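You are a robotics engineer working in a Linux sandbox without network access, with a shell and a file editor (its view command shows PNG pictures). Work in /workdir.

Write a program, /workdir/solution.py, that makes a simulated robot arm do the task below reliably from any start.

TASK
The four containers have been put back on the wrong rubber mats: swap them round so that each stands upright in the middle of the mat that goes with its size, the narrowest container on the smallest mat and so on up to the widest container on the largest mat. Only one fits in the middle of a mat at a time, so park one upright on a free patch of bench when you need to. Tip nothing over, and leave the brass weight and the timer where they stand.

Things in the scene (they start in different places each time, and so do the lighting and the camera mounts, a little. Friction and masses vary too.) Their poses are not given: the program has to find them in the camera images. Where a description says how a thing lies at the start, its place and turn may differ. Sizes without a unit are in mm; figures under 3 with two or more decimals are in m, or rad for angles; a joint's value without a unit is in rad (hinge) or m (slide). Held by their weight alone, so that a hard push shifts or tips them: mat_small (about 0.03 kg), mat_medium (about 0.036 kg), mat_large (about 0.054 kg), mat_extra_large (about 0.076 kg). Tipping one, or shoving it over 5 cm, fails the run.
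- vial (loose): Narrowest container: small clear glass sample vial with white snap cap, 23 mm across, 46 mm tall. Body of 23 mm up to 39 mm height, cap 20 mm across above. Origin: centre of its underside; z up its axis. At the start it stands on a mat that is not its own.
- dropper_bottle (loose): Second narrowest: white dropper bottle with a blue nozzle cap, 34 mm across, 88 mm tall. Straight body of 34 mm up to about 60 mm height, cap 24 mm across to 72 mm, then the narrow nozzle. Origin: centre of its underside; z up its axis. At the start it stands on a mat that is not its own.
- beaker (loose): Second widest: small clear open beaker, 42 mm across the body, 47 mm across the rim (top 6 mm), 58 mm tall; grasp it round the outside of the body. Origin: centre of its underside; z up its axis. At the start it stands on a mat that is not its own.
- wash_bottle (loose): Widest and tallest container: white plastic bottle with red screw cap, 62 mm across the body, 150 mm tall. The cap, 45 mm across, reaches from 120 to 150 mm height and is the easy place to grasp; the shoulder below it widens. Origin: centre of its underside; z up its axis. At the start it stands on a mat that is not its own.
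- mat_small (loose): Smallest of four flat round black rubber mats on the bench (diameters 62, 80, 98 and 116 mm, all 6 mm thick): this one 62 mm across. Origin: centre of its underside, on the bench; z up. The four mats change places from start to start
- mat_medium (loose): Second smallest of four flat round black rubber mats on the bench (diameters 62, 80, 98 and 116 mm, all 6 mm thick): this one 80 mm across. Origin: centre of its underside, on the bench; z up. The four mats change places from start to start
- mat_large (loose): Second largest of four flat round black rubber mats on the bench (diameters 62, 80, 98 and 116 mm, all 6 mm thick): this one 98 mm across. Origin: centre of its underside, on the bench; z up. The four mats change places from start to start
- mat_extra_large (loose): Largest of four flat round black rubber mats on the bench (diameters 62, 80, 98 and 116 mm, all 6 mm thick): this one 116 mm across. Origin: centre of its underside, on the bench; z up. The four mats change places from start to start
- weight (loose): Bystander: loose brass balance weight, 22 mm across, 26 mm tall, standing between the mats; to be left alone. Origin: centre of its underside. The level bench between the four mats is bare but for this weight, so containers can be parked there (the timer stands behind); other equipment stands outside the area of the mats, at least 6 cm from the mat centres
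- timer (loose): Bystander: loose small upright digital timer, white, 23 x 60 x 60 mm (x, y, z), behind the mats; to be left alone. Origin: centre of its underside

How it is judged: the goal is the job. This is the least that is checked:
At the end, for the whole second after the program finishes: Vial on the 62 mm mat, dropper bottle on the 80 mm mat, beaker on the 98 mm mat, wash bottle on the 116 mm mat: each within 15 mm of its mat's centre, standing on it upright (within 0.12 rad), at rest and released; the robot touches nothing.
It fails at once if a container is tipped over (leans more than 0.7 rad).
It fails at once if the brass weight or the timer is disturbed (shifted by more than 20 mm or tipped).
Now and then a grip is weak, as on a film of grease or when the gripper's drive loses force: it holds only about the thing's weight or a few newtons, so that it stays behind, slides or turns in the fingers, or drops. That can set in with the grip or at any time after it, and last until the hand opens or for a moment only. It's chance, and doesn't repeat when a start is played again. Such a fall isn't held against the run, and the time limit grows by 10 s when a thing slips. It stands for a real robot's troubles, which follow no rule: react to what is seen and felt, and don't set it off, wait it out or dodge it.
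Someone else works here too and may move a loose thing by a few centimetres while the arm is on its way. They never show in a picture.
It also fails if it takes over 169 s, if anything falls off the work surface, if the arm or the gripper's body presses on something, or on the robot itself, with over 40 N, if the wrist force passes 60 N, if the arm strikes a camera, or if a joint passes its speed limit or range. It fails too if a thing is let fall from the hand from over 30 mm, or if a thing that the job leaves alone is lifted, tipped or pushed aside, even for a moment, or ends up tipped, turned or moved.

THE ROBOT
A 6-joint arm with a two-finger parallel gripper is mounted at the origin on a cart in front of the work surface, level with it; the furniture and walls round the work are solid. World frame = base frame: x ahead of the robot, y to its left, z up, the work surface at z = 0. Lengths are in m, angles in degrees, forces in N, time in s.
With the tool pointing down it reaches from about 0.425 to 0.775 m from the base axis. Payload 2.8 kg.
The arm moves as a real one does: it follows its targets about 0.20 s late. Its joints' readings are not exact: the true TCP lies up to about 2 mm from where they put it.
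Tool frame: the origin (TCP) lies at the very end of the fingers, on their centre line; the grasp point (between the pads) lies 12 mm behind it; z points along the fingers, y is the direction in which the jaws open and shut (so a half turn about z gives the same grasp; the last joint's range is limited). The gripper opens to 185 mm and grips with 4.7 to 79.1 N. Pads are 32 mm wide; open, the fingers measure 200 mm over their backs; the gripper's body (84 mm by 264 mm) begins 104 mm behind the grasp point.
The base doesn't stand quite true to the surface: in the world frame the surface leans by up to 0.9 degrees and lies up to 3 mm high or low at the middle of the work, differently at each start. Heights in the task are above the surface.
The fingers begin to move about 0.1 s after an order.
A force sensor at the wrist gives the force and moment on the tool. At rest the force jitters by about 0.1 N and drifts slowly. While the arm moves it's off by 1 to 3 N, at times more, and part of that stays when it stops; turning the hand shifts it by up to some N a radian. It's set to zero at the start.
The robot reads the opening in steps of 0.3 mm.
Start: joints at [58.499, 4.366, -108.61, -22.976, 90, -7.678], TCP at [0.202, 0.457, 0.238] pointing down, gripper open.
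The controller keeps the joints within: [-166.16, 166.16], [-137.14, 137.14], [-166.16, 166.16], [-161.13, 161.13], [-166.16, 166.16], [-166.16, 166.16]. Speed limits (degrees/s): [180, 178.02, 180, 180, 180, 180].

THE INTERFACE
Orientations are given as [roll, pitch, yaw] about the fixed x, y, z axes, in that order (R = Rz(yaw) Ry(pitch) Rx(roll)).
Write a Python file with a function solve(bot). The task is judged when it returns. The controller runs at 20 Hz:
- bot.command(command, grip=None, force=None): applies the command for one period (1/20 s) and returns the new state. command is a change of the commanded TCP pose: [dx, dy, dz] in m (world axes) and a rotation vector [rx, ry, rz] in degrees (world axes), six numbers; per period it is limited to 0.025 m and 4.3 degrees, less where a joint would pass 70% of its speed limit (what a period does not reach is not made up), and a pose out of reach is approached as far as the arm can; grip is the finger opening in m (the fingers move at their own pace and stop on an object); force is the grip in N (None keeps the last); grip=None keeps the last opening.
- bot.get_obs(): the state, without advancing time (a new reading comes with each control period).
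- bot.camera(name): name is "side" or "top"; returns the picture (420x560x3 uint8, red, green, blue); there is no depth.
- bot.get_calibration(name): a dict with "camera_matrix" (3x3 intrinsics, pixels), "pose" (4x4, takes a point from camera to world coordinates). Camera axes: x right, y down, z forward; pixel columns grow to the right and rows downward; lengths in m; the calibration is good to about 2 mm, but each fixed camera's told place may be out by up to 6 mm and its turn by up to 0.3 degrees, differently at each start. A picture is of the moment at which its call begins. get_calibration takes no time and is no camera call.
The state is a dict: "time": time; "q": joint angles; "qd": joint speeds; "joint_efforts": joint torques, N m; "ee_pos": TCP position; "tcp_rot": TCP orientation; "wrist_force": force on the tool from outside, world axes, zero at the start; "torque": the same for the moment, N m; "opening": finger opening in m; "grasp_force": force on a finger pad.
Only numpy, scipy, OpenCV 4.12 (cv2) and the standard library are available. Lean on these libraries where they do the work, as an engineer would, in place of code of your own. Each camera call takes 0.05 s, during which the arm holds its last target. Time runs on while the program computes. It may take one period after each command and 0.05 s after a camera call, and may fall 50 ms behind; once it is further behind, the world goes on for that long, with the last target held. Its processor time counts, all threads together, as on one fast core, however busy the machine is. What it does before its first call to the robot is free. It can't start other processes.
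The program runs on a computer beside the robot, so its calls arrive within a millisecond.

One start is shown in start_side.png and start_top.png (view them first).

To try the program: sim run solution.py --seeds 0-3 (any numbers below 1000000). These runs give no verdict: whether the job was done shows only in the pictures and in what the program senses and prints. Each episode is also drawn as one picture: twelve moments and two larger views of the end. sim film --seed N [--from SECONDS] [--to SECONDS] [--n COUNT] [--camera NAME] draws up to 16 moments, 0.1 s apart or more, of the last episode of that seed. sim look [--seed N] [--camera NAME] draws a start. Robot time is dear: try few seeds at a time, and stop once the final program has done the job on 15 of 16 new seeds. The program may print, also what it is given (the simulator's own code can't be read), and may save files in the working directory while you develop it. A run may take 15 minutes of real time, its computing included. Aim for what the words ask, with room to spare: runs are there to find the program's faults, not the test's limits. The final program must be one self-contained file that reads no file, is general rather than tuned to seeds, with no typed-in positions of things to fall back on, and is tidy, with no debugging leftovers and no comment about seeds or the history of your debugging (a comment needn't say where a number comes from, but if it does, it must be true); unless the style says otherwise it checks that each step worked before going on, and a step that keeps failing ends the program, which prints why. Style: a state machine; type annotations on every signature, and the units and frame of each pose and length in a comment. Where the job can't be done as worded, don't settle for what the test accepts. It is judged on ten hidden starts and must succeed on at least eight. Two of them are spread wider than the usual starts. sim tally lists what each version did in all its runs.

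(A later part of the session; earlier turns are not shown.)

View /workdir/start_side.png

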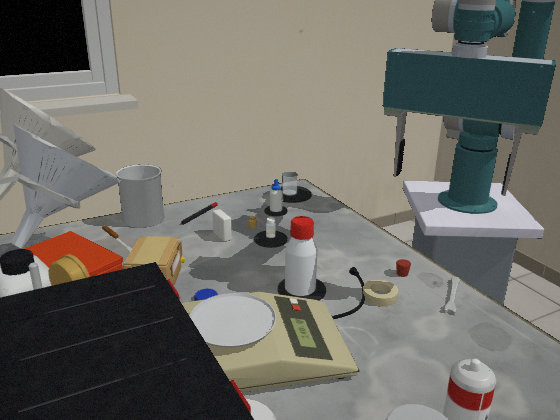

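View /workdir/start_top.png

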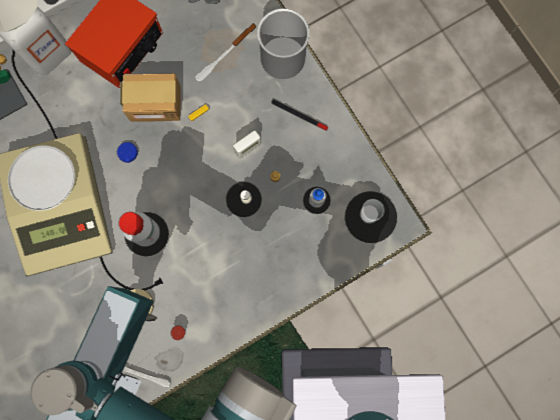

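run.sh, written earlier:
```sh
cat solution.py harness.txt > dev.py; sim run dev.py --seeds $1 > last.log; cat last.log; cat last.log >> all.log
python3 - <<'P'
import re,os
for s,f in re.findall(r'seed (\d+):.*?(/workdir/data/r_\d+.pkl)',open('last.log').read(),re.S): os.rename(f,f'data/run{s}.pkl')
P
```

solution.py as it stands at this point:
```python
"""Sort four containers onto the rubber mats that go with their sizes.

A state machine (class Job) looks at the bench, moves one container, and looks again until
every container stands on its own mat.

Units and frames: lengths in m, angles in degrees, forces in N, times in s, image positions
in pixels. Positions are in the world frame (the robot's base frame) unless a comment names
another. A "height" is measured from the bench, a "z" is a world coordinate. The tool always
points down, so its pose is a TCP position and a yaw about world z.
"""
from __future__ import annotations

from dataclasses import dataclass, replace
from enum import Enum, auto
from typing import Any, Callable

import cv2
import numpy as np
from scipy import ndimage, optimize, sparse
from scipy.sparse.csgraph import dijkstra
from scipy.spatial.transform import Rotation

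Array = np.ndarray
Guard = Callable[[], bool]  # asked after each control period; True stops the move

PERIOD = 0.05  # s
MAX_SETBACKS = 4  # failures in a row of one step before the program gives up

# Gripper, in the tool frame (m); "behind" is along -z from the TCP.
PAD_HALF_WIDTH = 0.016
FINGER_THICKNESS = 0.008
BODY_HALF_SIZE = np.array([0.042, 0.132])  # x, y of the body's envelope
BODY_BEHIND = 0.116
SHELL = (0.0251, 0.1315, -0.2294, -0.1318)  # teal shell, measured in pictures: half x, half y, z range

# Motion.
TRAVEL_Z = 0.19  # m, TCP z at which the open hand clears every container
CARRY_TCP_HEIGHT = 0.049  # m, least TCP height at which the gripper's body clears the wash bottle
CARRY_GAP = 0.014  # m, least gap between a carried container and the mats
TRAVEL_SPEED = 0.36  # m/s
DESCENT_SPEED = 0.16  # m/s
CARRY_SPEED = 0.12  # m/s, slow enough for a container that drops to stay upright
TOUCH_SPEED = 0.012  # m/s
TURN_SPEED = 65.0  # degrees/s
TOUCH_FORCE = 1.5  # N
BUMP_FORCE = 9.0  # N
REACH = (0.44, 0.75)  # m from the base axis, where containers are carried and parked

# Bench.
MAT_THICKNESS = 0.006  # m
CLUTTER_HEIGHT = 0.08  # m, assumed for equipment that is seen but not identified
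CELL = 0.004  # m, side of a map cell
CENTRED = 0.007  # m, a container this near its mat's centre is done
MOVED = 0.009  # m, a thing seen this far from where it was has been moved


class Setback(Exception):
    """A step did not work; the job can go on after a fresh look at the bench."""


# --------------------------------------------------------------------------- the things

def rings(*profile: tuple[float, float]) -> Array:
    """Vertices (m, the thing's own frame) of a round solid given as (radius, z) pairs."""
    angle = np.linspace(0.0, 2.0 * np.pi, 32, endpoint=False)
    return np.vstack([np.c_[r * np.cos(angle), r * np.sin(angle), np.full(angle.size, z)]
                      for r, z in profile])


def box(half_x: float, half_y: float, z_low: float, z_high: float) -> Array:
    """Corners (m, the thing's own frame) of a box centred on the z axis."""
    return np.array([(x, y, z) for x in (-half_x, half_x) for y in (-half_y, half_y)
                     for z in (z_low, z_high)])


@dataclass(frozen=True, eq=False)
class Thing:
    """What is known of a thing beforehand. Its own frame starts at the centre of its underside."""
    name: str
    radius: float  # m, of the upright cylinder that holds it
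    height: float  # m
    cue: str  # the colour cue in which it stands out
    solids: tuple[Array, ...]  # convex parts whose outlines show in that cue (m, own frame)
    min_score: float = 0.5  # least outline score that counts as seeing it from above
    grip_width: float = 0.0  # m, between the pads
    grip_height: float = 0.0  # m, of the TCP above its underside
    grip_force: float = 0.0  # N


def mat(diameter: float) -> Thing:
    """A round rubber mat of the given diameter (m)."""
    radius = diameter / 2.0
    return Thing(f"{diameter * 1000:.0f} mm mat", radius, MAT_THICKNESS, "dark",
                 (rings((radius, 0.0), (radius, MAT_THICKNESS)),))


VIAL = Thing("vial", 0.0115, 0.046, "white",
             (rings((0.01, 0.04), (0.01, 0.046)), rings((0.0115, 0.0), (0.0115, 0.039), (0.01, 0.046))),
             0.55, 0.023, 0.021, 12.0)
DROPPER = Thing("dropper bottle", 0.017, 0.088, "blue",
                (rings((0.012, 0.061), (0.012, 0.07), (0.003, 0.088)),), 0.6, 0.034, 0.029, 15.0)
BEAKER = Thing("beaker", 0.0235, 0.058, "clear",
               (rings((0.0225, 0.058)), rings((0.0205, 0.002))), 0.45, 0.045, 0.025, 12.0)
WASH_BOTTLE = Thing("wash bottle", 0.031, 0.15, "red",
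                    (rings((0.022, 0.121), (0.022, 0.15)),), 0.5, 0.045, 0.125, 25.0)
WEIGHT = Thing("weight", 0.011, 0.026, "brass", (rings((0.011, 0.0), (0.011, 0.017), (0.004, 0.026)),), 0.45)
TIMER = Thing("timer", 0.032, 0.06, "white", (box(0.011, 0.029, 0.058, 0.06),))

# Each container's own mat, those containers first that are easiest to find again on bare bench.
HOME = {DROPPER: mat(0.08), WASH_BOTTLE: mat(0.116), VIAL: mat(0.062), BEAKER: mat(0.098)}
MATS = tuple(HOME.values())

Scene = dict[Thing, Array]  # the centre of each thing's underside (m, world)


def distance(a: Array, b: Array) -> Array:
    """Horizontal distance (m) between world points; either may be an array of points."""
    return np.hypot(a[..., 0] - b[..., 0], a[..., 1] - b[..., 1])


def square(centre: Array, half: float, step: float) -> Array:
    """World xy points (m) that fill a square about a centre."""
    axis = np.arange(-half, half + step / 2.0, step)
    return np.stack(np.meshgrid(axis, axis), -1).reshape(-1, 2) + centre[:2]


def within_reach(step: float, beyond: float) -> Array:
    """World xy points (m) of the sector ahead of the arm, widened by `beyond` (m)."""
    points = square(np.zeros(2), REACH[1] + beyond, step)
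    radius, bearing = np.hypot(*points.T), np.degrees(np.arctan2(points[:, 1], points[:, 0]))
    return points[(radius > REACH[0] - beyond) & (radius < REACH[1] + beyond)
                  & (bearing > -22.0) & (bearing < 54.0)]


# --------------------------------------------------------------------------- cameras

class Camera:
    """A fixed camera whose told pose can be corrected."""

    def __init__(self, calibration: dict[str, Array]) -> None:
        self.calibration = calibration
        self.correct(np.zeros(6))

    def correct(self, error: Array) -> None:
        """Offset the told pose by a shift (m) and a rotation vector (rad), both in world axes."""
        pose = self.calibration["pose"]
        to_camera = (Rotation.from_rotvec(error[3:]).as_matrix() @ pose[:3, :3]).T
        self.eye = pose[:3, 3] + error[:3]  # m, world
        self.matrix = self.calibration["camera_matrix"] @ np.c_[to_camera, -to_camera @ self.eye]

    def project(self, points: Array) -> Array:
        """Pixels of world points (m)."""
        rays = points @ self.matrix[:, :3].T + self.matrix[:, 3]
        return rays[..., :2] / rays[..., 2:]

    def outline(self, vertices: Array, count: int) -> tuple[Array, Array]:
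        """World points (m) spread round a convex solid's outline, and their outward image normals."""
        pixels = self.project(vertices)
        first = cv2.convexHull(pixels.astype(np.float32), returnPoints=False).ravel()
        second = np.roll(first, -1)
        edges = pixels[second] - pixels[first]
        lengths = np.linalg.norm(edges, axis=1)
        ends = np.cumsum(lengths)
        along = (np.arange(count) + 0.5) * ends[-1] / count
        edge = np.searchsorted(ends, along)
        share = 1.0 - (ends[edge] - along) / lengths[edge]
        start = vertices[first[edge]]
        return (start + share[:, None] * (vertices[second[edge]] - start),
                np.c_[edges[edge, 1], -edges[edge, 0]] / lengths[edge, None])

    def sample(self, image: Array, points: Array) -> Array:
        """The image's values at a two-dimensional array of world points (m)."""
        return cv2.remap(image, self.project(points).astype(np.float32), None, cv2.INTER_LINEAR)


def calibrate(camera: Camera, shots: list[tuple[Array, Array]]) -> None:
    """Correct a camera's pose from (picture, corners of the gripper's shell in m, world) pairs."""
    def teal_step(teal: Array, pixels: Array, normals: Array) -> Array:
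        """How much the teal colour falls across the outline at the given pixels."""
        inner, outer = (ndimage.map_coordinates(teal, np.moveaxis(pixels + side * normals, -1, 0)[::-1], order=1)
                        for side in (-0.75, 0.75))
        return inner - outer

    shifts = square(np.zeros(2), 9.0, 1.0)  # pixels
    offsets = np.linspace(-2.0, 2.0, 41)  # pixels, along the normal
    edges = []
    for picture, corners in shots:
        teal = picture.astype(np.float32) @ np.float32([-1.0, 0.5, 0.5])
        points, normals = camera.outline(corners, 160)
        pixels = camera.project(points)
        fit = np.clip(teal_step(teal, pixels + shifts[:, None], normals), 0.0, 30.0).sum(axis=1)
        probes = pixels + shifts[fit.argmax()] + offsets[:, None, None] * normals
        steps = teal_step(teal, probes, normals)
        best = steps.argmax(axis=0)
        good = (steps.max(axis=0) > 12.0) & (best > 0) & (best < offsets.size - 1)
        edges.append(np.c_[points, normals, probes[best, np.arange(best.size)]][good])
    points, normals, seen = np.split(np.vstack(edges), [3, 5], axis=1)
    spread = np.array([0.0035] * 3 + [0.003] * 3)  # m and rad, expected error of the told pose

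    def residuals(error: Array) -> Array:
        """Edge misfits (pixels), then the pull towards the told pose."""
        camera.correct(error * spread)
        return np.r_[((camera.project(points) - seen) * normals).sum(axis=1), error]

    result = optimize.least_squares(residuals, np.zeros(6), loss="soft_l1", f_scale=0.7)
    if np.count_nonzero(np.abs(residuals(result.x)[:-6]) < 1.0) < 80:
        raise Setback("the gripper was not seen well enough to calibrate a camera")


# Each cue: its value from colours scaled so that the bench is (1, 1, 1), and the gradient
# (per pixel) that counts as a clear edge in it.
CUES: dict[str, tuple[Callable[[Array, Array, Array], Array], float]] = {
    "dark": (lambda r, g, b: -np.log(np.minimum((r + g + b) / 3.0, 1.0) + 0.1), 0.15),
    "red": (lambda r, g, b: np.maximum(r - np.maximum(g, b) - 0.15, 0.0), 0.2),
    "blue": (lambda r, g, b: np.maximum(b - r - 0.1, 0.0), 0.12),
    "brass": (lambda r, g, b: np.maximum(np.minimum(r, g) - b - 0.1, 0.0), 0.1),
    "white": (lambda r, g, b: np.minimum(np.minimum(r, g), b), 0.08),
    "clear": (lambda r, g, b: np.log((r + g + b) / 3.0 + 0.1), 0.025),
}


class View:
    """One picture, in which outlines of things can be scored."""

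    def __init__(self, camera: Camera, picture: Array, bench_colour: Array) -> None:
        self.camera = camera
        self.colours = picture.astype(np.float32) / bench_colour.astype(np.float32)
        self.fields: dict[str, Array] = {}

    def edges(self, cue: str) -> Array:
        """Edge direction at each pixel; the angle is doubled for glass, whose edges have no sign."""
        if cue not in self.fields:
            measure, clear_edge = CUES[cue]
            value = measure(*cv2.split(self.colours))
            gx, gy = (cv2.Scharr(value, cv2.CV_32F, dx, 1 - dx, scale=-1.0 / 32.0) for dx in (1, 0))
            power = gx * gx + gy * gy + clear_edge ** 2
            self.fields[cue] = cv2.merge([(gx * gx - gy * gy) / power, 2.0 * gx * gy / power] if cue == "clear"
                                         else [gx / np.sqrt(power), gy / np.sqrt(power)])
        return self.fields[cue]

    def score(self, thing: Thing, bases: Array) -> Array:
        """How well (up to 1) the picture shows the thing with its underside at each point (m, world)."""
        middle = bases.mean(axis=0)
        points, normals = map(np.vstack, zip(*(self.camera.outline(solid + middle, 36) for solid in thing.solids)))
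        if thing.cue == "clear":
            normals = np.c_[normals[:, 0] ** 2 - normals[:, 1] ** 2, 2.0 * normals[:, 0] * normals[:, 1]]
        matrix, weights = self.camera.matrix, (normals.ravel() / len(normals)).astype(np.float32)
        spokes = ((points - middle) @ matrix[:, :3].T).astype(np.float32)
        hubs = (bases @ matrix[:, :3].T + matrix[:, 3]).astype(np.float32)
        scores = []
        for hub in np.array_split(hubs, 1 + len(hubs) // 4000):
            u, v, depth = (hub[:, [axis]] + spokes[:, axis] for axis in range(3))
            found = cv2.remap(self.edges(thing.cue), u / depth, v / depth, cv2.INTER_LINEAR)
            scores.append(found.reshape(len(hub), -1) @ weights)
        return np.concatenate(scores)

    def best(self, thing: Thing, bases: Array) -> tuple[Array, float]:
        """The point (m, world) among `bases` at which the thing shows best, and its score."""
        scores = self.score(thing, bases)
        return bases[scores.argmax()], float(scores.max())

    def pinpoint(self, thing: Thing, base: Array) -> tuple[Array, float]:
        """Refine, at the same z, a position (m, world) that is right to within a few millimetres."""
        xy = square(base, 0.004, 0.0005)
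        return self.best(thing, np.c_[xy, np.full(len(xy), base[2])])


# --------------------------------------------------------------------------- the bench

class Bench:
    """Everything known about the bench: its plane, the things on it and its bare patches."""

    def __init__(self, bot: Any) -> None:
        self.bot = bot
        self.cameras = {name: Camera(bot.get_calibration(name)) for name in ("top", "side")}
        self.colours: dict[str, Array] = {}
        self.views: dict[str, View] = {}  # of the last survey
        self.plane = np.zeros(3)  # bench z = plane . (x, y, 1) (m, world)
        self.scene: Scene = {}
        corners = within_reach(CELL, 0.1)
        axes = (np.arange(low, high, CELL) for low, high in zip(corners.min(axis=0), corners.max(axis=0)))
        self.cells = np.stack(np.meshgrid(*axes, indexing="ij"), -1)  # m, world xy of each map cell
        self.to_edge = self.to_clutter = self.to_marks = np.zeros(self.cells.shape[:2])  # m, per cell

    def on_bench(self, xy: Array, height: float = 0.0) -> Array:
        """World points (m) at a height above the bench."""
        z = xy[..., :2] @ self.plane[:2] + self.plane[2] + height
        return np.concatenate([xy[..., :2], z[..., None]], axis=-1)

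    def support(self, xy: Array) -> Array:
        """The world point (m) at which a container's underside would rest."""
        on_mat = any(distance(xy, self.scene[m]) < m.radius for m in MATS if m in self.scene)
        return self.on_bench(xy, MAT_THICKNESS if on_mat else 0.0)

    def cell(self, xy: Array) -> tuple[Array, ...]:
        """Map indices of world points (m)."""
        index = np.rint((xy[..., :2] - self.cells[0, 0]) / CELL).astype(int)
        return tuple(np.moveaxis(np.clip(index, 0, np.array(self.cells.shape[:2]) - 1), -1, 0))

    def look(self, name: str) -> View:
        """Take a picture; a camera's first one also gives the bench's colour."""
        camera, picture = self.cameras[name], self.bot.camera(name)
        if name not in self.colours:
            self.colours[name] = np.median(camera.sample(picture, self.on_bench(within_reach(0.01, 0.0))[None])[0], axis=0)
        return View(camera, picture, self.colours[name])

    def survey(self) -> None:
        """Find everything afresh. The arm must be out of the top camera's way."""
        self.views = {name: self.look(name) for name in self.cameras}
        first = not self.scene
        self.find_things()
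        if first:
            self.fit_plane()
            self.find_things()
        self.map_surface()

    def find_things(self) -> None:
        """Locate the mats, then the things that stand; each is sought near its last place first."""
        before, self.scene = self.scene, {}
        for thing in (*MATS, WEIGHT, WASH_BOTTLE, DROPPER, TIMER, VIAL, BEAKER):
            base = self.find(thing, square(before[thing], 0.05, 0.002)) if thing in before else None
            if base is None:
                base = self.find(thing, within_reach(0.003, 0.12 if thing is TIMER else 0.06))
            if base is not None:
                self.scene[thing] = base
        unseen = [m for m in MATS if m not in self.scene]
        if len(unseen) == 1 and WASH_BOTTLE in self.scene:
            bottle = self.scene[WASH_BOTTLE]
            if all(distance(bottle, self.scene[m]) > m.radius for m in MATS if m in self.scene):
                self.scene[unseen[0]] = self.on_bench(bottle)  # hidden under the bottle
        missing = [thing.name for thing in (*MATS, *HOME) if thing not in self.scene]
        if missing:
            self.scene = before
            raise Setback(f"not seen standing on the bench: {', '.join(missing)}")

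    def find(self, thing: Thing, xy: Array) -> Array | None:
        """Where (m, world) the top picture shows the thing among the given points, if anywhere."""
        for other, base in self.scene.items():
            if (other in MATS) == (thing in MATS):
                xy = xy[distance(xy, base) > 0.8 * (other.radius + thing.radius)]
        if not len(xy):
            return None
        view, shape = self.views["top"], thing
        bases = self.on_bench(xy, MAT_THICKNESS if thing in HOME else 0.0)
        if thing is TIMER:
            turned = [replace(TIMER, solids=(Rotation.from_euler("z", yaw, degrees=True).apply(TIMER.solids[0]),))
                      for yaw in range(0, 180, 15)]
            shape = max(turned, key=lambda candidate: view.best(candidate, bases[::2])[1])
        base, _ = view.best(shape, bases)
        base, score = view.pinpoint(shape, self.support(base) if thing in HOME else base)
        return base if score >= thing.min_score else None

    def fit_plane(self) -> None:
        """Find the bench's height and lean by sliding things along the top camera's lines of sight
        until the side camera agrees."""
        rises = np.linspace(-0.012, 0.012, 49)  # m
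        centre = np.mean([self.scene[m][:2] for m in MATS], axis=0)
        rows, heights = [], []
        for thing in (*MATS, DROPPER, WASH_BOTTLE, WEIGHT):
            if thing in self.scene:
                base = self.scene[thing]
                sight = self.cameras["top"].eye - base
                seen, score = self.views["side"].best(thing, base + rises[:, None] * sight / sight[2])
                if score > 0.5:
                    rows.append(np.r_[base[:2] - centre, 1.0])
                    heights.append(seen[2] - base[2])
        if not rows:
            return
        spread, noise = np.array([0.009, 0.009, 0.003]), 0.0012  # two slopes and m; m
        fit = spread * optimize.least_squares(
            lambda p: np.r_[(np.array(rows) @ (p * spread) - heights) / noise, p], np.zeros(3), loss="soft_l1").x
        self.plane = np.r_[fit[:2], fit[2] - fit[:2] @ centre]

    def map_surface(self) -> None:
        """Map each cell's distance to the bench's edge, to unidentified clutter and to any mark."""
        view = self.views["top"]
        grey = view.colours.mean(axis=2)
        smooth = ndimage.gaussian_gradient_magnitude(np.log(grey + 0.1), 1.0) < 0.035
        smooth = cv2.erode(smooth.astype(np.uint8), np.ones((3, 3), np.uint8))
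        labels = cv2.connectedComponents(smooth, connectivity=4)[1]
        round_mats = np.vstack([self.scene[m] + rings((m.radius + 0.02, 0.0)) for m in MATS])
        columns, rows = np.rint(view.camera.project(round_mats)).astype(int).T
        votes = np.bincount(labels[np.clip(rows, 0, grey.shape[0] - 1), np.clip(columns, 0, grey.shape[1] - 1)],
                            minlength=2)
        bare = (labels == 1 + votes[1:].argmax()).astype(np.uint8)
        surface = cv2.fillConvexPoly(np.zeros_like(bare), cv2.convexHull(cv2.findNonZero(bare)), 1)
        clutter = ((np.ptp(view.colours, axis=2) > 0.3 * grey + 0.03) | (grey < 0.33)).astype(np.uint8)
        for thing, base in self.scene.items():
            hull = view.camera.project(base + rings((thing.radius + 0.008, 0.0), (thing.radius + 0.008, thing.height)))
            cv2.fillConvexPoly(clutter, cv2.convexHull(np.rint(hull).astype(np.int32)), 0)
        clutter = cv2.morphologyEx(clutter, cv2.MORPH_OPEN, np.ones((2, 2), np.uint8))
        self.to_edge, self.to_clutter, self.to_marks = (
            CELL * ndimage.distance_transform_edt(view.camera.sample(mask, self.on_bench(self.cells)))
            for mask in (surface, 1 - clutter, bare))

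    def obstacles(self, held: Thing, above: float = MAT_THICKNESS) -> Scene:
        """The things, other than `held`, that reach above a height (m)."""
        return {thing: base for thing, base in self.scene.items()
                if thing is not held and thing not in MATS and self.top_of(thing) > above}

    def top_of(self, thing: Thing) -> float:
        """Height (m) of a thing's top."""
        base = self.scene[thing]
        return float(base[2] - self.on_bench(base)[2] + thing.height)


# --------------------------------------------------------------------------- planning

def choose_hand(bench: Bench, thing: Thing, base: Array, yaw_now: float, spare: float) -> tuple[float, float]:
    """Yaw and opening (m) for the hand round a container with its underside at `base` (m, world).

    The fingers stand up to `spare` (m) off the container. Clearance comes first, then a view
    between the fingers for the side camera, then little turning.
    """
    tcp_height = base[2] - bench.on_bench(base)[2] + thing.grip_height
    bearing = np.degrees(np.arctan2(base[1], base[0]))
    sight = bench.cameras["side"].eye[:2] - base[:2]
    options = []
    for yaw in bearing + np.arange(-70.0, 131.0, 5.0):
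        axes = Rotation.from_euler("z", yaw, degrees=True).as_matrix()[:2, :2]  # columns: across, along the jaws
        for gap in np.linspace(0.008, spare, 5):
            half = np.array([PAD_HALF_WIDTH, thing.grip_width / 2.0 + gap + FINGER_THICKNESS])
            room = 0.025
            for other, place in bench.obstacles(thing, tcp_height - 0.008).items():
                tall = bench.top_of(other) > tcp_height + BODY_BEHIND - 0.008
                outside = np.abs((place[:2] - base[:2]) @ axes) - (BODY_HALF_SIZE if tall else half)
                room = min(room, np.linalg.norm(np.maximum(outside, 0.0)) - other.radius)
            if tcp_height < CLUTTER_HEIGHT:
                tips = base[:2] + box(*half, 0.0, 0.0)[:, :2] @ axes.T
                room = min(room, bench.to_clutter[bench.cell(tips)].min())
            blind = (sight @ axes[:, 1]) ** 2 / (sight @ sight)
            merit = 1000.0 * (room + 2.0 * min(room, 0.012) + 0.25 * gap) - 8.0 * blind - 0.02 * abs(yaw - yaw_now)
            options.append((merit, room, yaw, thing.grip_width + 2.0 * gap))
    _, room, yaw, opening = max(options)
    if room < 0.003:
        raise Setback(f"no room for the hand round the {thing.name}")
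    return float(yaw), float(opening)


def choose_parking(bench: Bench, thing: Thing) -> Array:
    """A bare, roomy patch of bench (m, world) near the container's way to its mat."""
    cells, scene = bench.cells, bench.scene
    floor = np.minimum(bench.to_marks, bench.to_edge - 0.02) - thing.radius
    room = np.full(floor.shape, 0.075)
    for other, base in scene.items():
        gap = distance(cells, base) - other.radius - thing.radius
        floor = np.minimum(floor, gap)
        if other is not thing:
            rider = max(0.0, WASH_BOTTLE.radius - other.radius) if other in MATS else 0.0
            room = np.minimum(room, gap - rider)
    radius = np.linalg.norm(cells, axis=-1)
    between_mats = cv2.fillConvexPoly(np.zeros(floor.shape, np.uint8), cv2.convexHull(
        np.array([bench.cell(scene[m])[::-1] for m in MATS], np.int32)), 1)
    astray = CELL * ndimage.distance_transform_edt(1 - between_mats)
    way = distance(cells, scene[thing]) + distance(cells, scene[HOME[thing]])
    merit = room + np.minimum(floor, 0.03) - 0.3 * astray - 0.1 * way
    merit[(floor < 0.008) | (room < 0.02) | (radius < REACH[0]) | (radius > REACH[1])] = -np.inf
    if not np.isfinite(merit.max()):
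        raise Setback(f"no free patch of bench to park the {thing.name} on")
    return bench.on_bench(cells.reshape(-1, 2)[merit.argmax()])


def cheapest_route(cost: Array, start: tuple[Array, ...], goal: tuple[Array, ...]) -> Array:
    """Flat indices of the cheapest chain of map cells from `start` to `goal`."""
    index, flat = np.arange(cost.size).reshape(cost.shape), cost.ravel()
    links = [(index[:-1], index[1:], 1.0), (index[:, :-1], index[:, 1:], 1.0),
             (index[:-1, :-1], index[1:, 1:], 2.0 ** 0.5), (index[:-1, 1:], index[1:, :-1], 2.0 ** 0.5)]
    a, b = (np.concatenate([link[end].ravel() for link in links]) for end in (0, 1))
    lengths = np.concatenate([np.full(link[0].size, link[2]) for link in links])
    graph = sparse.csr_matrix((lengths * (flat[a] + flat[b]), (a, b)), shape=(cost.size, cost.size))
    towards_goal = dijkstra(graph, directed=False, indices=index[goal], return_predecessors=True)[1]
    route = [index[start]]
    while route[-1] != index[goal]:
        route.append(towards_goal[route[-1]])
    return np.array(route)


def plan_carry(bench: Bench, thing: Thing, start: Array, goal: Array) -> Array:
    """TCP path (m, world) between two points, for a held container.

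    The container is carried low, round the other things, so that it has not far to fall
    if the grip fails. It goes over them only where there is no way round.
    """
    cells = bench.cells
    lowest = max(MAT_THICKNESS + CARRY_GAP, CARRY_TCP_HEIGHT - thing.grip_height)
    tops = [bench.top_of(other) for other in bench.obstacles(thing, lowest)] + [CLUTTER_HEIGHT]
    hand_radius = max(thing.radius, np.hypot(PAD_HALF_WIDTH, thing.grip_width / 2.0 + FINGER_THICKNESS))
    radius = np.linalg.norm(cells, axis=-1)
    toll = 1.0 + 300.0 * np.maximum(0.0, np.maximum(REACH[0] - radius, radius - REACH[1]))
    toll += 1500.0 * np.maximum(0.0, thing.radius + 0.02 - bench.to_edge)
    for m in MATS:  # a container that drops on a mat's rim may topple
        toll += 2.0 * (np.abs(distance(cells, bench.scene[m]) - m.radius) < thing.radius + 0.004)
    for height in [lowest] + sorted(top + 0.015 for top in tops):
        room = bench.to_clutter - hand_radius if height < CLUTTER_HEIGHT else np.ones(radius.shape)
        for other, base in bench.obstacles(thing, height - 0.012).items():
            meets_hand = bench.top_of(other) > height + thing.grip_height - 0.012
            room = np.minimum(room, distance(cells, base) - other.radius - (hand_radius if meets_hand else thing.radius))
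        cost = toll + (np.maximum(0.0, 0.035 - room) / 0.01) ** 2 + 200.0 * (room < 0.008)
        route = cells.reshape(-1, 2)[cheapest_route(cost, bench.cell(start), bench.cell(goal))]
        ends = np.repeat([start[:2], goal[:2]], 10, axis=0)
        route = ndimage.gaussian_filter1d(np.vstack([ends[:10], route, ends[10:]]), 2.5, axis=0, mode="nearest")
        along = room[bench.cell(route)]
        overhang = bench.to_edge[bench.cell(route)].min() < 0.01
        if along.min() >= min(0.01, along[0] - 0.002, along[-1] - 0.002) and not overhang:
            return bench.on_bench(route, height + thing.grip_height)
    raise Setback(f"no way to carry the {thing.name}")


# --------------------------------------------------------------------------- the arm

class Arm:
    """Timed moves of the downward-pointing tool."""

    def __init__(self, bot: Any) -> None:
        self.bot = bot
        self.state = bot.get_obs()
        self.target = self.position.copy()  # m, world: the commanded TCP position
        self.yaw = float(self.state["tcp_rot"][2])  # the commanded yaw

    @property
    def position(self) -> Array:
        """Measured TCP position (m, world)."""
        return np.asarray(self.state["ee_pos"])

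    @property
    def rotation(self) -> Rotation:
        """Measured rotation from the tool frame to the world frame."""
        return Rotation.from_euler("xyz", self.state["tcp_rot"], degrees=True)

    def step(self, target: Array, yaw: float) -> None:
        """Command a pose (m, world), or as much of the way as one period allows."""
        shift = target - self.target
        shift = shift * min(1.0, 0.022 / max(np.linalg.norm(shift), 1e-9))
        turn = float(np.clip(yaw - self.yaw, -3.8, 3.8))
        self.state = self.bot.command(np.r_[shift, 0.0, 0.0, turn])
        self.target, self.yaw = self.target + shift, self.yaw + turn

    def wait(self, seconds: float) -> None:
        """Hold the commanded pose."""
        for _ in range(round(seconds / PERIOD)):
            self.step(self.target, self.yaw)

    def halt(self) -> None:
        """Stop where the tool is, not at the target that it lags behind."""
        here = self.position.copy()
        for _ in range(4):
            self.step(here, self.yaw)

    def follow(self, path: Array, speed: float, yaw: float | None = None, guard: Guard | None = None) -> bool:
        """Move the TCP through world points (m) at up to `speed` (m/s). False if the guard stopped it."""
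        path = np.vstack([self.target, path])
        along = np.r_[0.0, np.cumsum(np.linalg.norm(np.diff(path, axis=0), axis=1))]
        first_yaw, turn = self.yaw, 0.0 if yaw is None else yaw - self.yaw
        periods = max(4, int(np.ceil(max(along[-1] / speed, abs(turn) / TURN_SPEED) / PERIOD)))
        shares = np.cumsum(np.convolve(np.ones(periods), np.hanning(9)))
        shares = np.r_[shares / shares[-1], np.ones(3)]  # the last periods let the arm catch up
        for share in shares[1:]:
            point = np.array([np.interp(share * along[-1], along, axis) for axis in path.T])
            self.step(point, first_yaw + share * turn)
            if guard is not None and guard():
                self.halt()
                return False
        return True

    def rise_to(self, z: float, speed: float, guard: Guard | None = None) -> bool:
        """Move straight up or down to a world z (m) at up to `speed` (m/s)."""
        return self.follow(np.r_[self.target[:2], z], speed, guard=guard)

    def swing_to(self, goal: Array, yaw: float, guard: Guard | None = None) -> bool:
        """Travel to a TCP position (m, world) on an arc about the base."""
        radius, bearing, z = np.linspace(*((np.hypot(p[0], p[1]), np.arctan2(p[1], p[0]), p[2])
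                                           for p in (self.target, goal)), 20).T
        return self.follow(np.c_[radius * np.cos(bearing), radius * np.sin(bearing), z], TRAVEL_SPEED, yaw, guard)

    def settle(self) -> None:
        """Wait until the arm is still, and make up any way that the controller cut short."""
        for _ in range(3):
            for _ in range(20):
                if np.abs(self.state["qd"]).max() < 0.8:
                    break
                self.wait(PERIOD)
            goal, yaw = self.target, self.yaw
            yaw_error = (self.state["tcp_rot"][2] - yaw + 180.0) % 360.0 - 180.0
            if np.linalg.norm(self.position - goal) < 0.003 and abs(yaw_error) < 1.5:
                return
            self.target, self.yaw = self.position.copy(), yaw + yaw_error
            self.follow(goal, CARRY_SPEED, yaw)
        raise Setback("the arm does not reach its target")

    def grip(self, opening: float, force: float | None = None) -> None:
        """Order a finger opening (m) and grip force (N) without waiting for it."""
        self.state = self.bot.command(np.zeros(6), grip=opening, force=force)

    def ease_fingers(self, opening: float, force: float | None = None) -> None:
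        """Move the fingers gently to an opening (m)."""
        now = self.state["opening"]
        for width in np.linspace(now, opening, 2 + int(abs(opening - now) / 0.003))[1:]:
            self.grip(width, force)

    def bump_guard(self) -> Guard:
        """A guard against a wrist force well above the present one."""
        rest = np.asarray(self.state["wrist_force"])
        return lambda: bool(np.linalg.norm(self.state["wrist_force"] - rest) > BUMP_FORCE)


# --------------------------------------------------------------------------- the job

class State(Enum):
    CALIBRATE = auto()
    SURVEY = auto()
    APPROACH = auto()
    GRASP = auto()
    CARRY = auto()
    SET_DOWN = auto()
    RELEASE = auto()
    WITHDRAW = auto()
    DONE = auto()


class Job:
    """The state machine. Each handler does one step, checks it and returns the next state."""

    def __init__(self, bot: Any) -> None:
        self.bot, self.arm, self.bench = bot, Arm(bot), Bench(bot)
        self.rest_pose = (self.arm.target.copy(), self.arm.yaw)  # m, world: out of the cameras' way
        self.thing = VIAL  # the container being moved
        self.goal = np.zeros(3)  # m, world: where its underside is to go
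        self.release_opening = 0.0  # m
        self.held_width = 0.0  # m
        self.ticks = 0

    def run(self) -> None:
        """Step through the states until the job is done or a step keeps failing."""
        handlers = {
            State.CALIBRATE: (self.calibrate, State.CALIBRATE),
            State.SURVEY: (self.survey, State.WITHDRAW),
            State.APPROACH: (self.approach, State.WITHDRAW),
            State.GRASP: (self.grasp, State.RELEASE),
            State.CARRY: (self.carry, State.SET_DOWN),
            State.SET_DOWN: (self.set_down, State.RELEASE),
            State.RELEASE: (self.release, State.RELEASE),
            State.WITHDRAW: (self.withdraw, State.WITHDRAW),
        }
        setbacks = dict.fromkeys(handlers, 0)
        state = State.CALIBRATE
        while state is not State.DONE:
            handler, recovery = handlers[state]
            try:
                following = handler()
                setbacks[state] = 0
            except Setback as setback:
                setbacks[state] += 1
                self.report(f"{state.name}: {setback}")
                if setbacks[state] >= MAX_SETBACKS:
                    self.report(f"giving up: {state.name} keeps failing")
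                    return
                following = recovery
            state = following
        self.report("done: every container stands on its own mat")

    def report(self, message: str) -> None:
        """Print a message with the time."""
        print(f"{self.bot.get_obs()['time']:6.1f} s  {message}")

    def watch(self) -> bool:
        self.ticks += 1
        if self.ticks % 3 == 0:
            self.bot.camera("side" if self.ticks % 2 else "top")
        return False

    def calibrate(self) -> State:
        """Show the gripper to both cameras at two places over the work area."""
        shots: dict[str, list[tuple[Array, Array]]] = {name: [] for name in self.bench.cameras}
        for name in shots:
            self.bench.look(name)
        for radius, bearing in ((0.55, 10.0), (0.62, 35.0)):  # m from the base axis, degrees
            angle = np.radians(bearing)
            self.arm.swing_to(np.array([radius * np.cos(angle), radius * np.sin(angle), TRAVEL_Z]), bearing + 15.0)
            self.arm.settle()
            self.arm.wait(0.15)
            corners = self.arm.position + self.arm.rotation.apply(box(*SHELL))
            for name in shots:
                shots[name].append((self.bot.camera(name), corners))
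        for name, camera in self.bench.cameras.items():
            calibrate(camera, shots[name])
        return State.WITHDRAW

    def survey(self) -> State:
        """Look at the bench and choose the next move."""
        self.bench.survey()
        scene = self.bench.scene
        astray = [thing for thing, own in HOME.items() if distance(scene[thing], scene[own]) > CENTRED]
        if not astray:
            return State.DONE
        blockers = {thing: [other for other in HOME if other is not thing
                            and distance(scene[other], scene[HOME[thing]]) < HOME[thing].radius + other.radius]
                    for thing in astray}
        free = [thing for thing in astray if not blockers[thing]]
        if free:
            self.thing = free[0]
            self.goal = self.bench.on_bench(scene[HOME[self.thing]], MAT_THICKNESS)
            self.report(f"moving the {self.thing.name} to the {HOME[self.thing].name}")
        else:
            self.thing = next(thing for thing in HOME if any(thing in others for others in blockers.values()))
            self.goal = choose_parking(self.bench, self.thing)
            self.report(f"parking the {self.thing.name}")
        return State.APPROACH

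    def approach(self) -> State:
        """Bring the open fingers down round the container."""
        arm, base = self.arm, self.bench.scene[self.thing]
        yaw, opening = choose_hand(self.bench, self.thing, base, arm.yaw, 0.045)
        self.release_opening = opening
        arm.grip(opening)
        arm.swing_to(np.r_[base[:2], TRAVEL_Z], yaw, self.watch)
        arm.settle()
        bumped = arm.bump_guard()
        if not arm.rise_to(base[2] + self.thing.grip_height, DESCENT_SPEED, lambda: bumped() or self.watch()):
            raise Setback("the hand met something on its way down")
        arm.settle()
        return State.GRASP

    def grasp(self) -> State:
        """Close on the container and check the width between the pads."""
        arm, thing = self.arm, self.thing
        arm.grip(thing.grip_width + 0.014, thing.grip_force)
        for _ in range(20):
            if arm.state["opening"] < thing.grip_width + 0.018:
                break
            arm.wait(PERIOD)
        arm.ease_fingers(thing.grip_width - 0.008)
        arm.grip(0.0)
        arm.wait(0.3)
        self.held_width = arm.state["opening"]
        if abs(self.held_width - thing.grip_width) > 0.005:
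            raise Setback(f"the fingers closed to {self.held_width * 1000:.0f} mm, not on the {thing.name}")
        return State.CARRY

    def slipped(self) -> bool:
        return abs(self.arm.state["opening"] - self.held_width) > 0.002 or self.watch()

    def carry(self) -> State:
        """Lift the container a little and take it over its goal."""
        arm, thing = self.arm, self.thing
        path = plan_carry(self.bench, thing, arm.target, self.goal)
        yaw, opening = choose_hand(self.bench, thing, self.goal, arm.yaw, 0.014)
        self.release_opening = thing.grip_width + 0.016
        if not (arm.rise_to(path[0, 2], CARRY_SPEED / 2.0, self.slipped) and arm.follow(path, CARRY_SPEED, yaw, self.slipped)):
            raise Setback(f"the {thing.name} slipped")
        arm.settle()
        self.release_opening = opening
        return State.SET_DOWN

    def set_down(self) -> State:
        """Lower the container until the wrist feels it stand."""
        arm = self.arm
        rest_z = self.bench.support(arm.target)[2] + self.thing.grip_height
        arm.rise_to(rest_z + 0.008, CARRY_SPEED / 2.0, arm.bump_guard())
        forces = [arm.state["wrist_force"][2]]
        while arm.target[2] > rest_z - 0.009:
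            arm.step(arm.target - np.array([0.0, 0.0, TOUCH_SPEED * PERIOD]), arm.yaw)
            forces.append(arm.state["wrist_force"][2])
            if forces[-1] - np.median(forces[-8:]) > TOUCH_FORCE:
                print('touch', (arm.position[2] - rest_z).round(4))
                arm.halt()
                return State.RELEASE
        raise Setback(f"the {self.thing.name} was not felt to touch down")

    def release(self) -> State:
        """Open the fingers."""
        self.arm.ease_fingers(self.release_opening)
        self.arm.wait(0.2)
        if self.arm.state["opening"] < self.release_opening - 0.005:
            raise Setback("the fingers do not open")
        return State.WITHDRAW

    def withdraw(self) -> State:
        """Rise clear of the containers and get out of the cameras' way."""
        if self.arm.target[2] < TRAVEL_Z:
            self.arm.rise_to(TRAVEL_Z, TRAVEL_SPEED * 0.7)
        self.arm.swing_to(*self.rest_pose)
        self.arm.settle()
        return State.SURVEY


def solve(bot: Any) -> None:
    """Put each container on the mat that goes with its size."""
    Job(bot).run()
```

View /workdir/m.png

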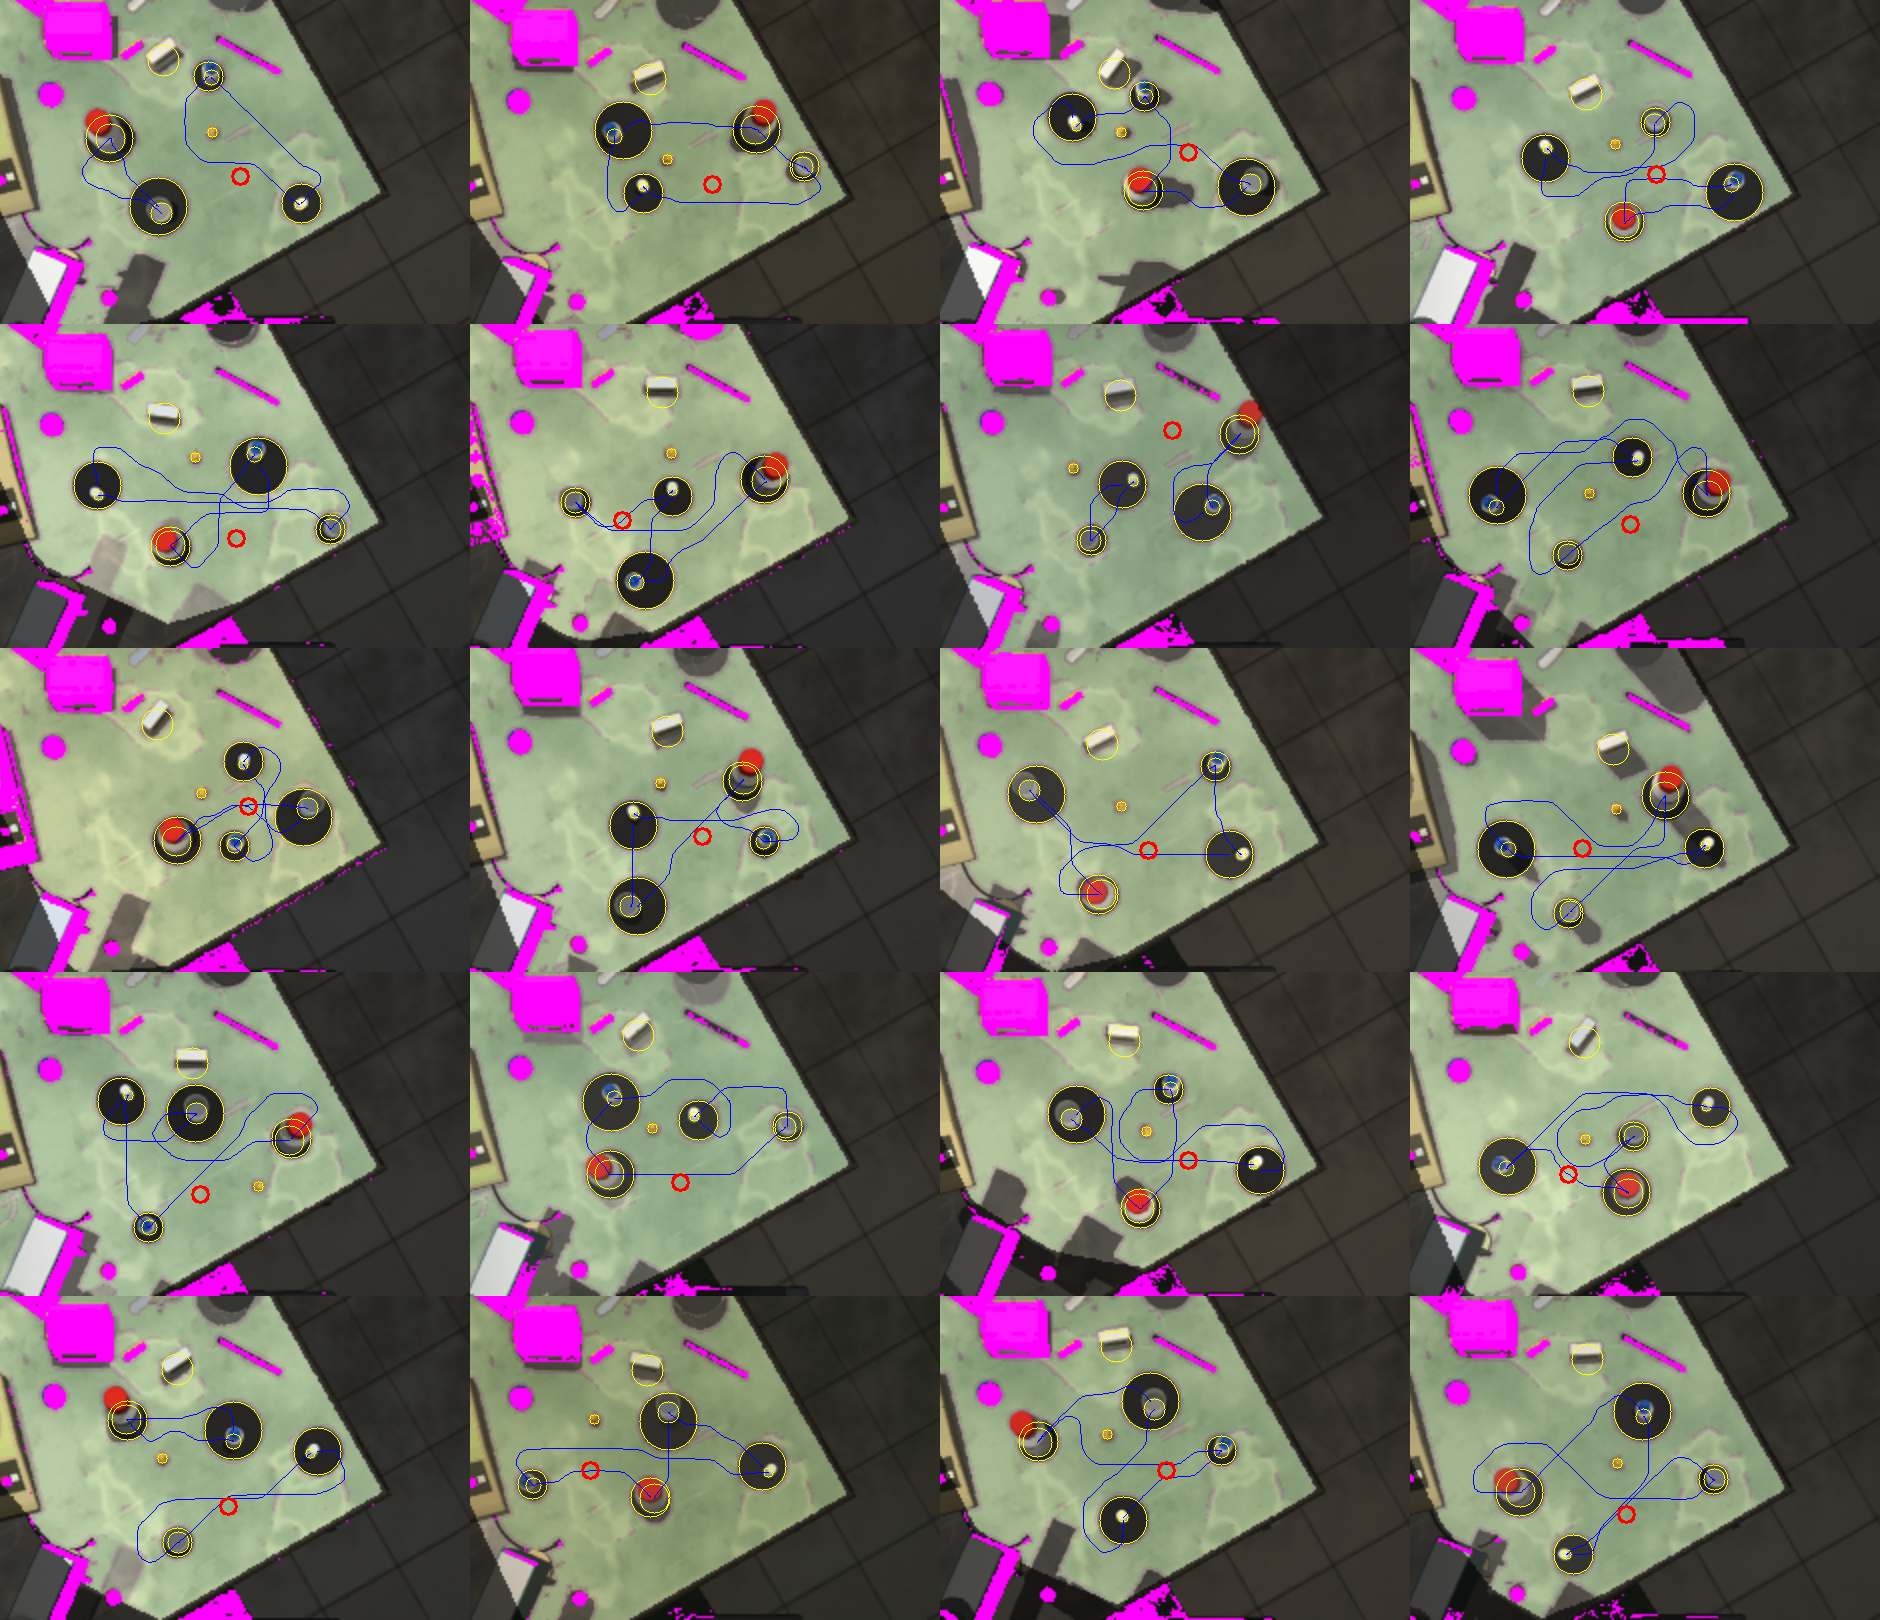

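```bash
cd /workdir; sed -i 's/> 0.3 \* grey + 0.03/> 0.22 * grey + 0.03/' solution.py; time bash run.sh 0-2
```

```text
seed 0: stopped at 98.51 s: the program stopped with an error, or used up its computing time (98.51 s, 0.41 s of it while the program computed)
  peaks (forces smoothed over 0.04 s; joint_speed as a share of its limit): {'wrist_N': 34.77, 'joint_speed': 0.38}
  printed:
    Traceback (most recent call last):
      File "/workdir/dev.py", line 822, in solve
        _pk.dump(dict(log=r.log,frames=r.frames,scenes=scenes,plane=j.bench.plane,colours=j.bench.colours,cams={n:(c.calibration,c.eye,c.matrix) for n,c in j.bench.cameras.items()}),open(f,'wb'))
        ~~~~~~~~^^^^^^^^^^^^^^^^^^^^^^^^^^^^^^^^^^^^^^^^^^^^^^^^^^^^^^^^^^^^^^^^^^^^^^^^^^^^^^^^^^^^^^^^^^^^^^^^^^^^^^^^^^^^^^^^^^^^^^^^^^^^^^^^^^^^^^^^^^^^^^^^^^^^^^^^^^^^^^^^^^^^^^^^^^^^^^^^^^^
    OSError: [Errno 27] File too large
       6.2 s  parking the dropper bottle
    touch 0.0208
      21.9 s  moving the vial to the 62 mm mat
          changed dropper bottle [-201.  -52.   -6.] goal err [-0.5  3.   0. ]
    touch 0.0008
      39.6 s  moving the dropper bottle to the 80 mm mat
          changed vial [256. 181.   1.] goal err [1.  0.5 0. ]
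    touch 0.0006
      55.1 s  parking the wash bottle
          changed dropper bottle [ -49. -128.    5.] goal err [-0. -0. -0.]
    touch 0.0008
      70.0 s  moving the beaker to the 98 mm mat
          changed wash bottle [ -89. -245.   -8.] goal err [1.  0.5 0. ]
    touch 0.0007
      84.8 s  moving the wash bottle to the 116 mm mat
          changed beaker [148. 106.   1.] goal err [ 1.  2. -0.]
    touch 0.0006
          changed wash bottle [-46. 149.   7.] goal err [-0. -0. -0.]
      98.5 s  done: every container stands on its own mat
    final mm [0.0, 0.0, 1.1, 2.2] plane [-0.0022  0.0085  0.0003]
    /workdir/data/r_1799216152612674938.pkl
seed 1: stopped at 88.08 s: the program stopped with an error, or used up its computing time (88.08 s, 0.58 s of it while the program computed)
  peaks (forces smoothed over 0.04 s; joint_speed as a share of its limit): {'wrist_N': 27.63, 'joint_speed': 0.38}
  printed:
    Traceback (most recent call last):
      File "/workdir/dev.py", line 822, in solve
        _pk.dump(dict(log=r.log,frames=r.frames,scenes=scenes,plane=j.bench.plane,colours=j.bench.colours,cams={n:(c.calibration,c.eye,c.matrix) for n,c in j.bench.cameras.items()}),open(f,'wb'))
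        ~~~~~~~~^^^^^^^^^^^^^^^^^^^^^^^^^^^^^^^^^^^^^^^^^^^^^^^^^^^^^^^^^^^^^^^^^^^^^^^^^^^^^^^^^^^^^^^^^^^^^^^^^^^^^^^^^^^^^^^^^^^^^^^^^^^^^^^^^^^^^^^^^^^^^^^^^^^^^^^^^^^^^^^^^^^^^^^^^^^^^^^^^^^
    OSError: [Errno 27] File too large
       6.2 s  parking the dropper bottle
    touch 0.0017
      22.2 s  moving the wash bottle to the 116 mm mat
          changed dropper bottle [ -97. -198.   -5.] goal err [ 1.5 -0.  -0. ]
    touch 0.0002
      37.9 s  moving the beaker to the 98 mm mat
          changed wash bottle [ -3. 264.   0.] goal err [-0.5 -1.   0. ]
    touch 0.0001
      54.1 s  moving the vial to the 62 mm mat
          changed beaker [74. 90. -1.] goal err [-1.  -1.5  0. ]
    touch -0.0042
      73.2 s  moving the dropper bottle to the 80 mm mat
          changed vial [  42. -322.   -1.] goal err [ 2. -0. -0.]
    touch 0.0005
          changed dropper bottle [-17. 139.   6.] goal err [ 0.5 -0.  -0. ]
      88.1 s  done: every container stands on its own mat
    final mm [0.5, 1.4, 2.0, 1.8] plane [-0.0081  0.001   0.0027]
    /workdir/data/r_1799216122288377454.pkl
seed 2: stopped at 86.27 s: the program stopped with an error, or used up its computing time (86.27 s, 0.52 s of it while the program computed)
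  peaks (forces smoothed over 0.04 s; joint_speed as a share of its limit): {'wrist_N': 25.76, 'joint_speed': 0.35}
  printed:
    Traceback (most recent call last):
      File "/workdir/dev.py", line 822, in solve
        _pk.dump(dict(log=r.log,frames=r.frames,scenes=scenes,plane=j.bench.plane,colours=j.bench.colours,cams={n:(c.calibration,c.eye,c.matrix) for n,c in j.bench.cameras.items()}),open(f,'wb'))
        ~~~~~~~~^^^^^^^^^^^^^^^^^^^^^^^^^^^^^^^^^^^^^^^^^^^^^^^^^^^^^^^^^^^^^^^^^^^^^^^^^^^^^^^^^^^^^^^^^^^^^^^^^^^^^^^^^^^^^^^^^^^^^^^^^^^^^^^^^^^^^^^^^^^^^^^^^^^^^^^^^^^^^^^^^^^^^^^^^^^^^^^^^^^
    OSError: [Errno 27] File too large
       6.1 s  parking the dropper bottle
    touch 0.0002
      21.6 s  moving the vial to the 62 mm mat
          changed dropper bottle [-117.  -85.   -7.] goal err [ 1. -0.  0.]
    touch 0.0
      37.2 s  moving the beaker to the 98 mm mat
          changed vial [  59. -137.   -1.] goal err [ 1.  -0.5 -0. ]
    touch 0.0023
      56.9 s  moving the wash bottle to the 116 mm mat
          changed beaker [135. 352.   2.] goal err [ 1.5 -0.5 -0. ]
    touch -0.0002
      71.5 s  moving the dropper bottle to the 80 mm mat
          changed wash bottle [   8. -206.   -1.] goal err [-0.   0.5 -0. ]
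    touch 0.001
          changed dropper bottle [-71.  89.   6.] goal err [-0. -0. -0.]
      86.3 s  done: every container stands on its own mat
    final mm [0.0, 0.5, 1.4, 1.8] plane [ 0.0009  0.0054 -0.0034]
    /workdir/data/r_1799216226055446637.pkl
seed 0 drawn, picture: /workdir/pics/film_31_0.png
seed 1 drawn, picture: /workdir/pics/film_31_1.png
seed 2 drawn, picture: /workdir/pics/film_31_2.png
3 run

real	5m29.776s
user	0m0.067s
sys	0m0.021s
```

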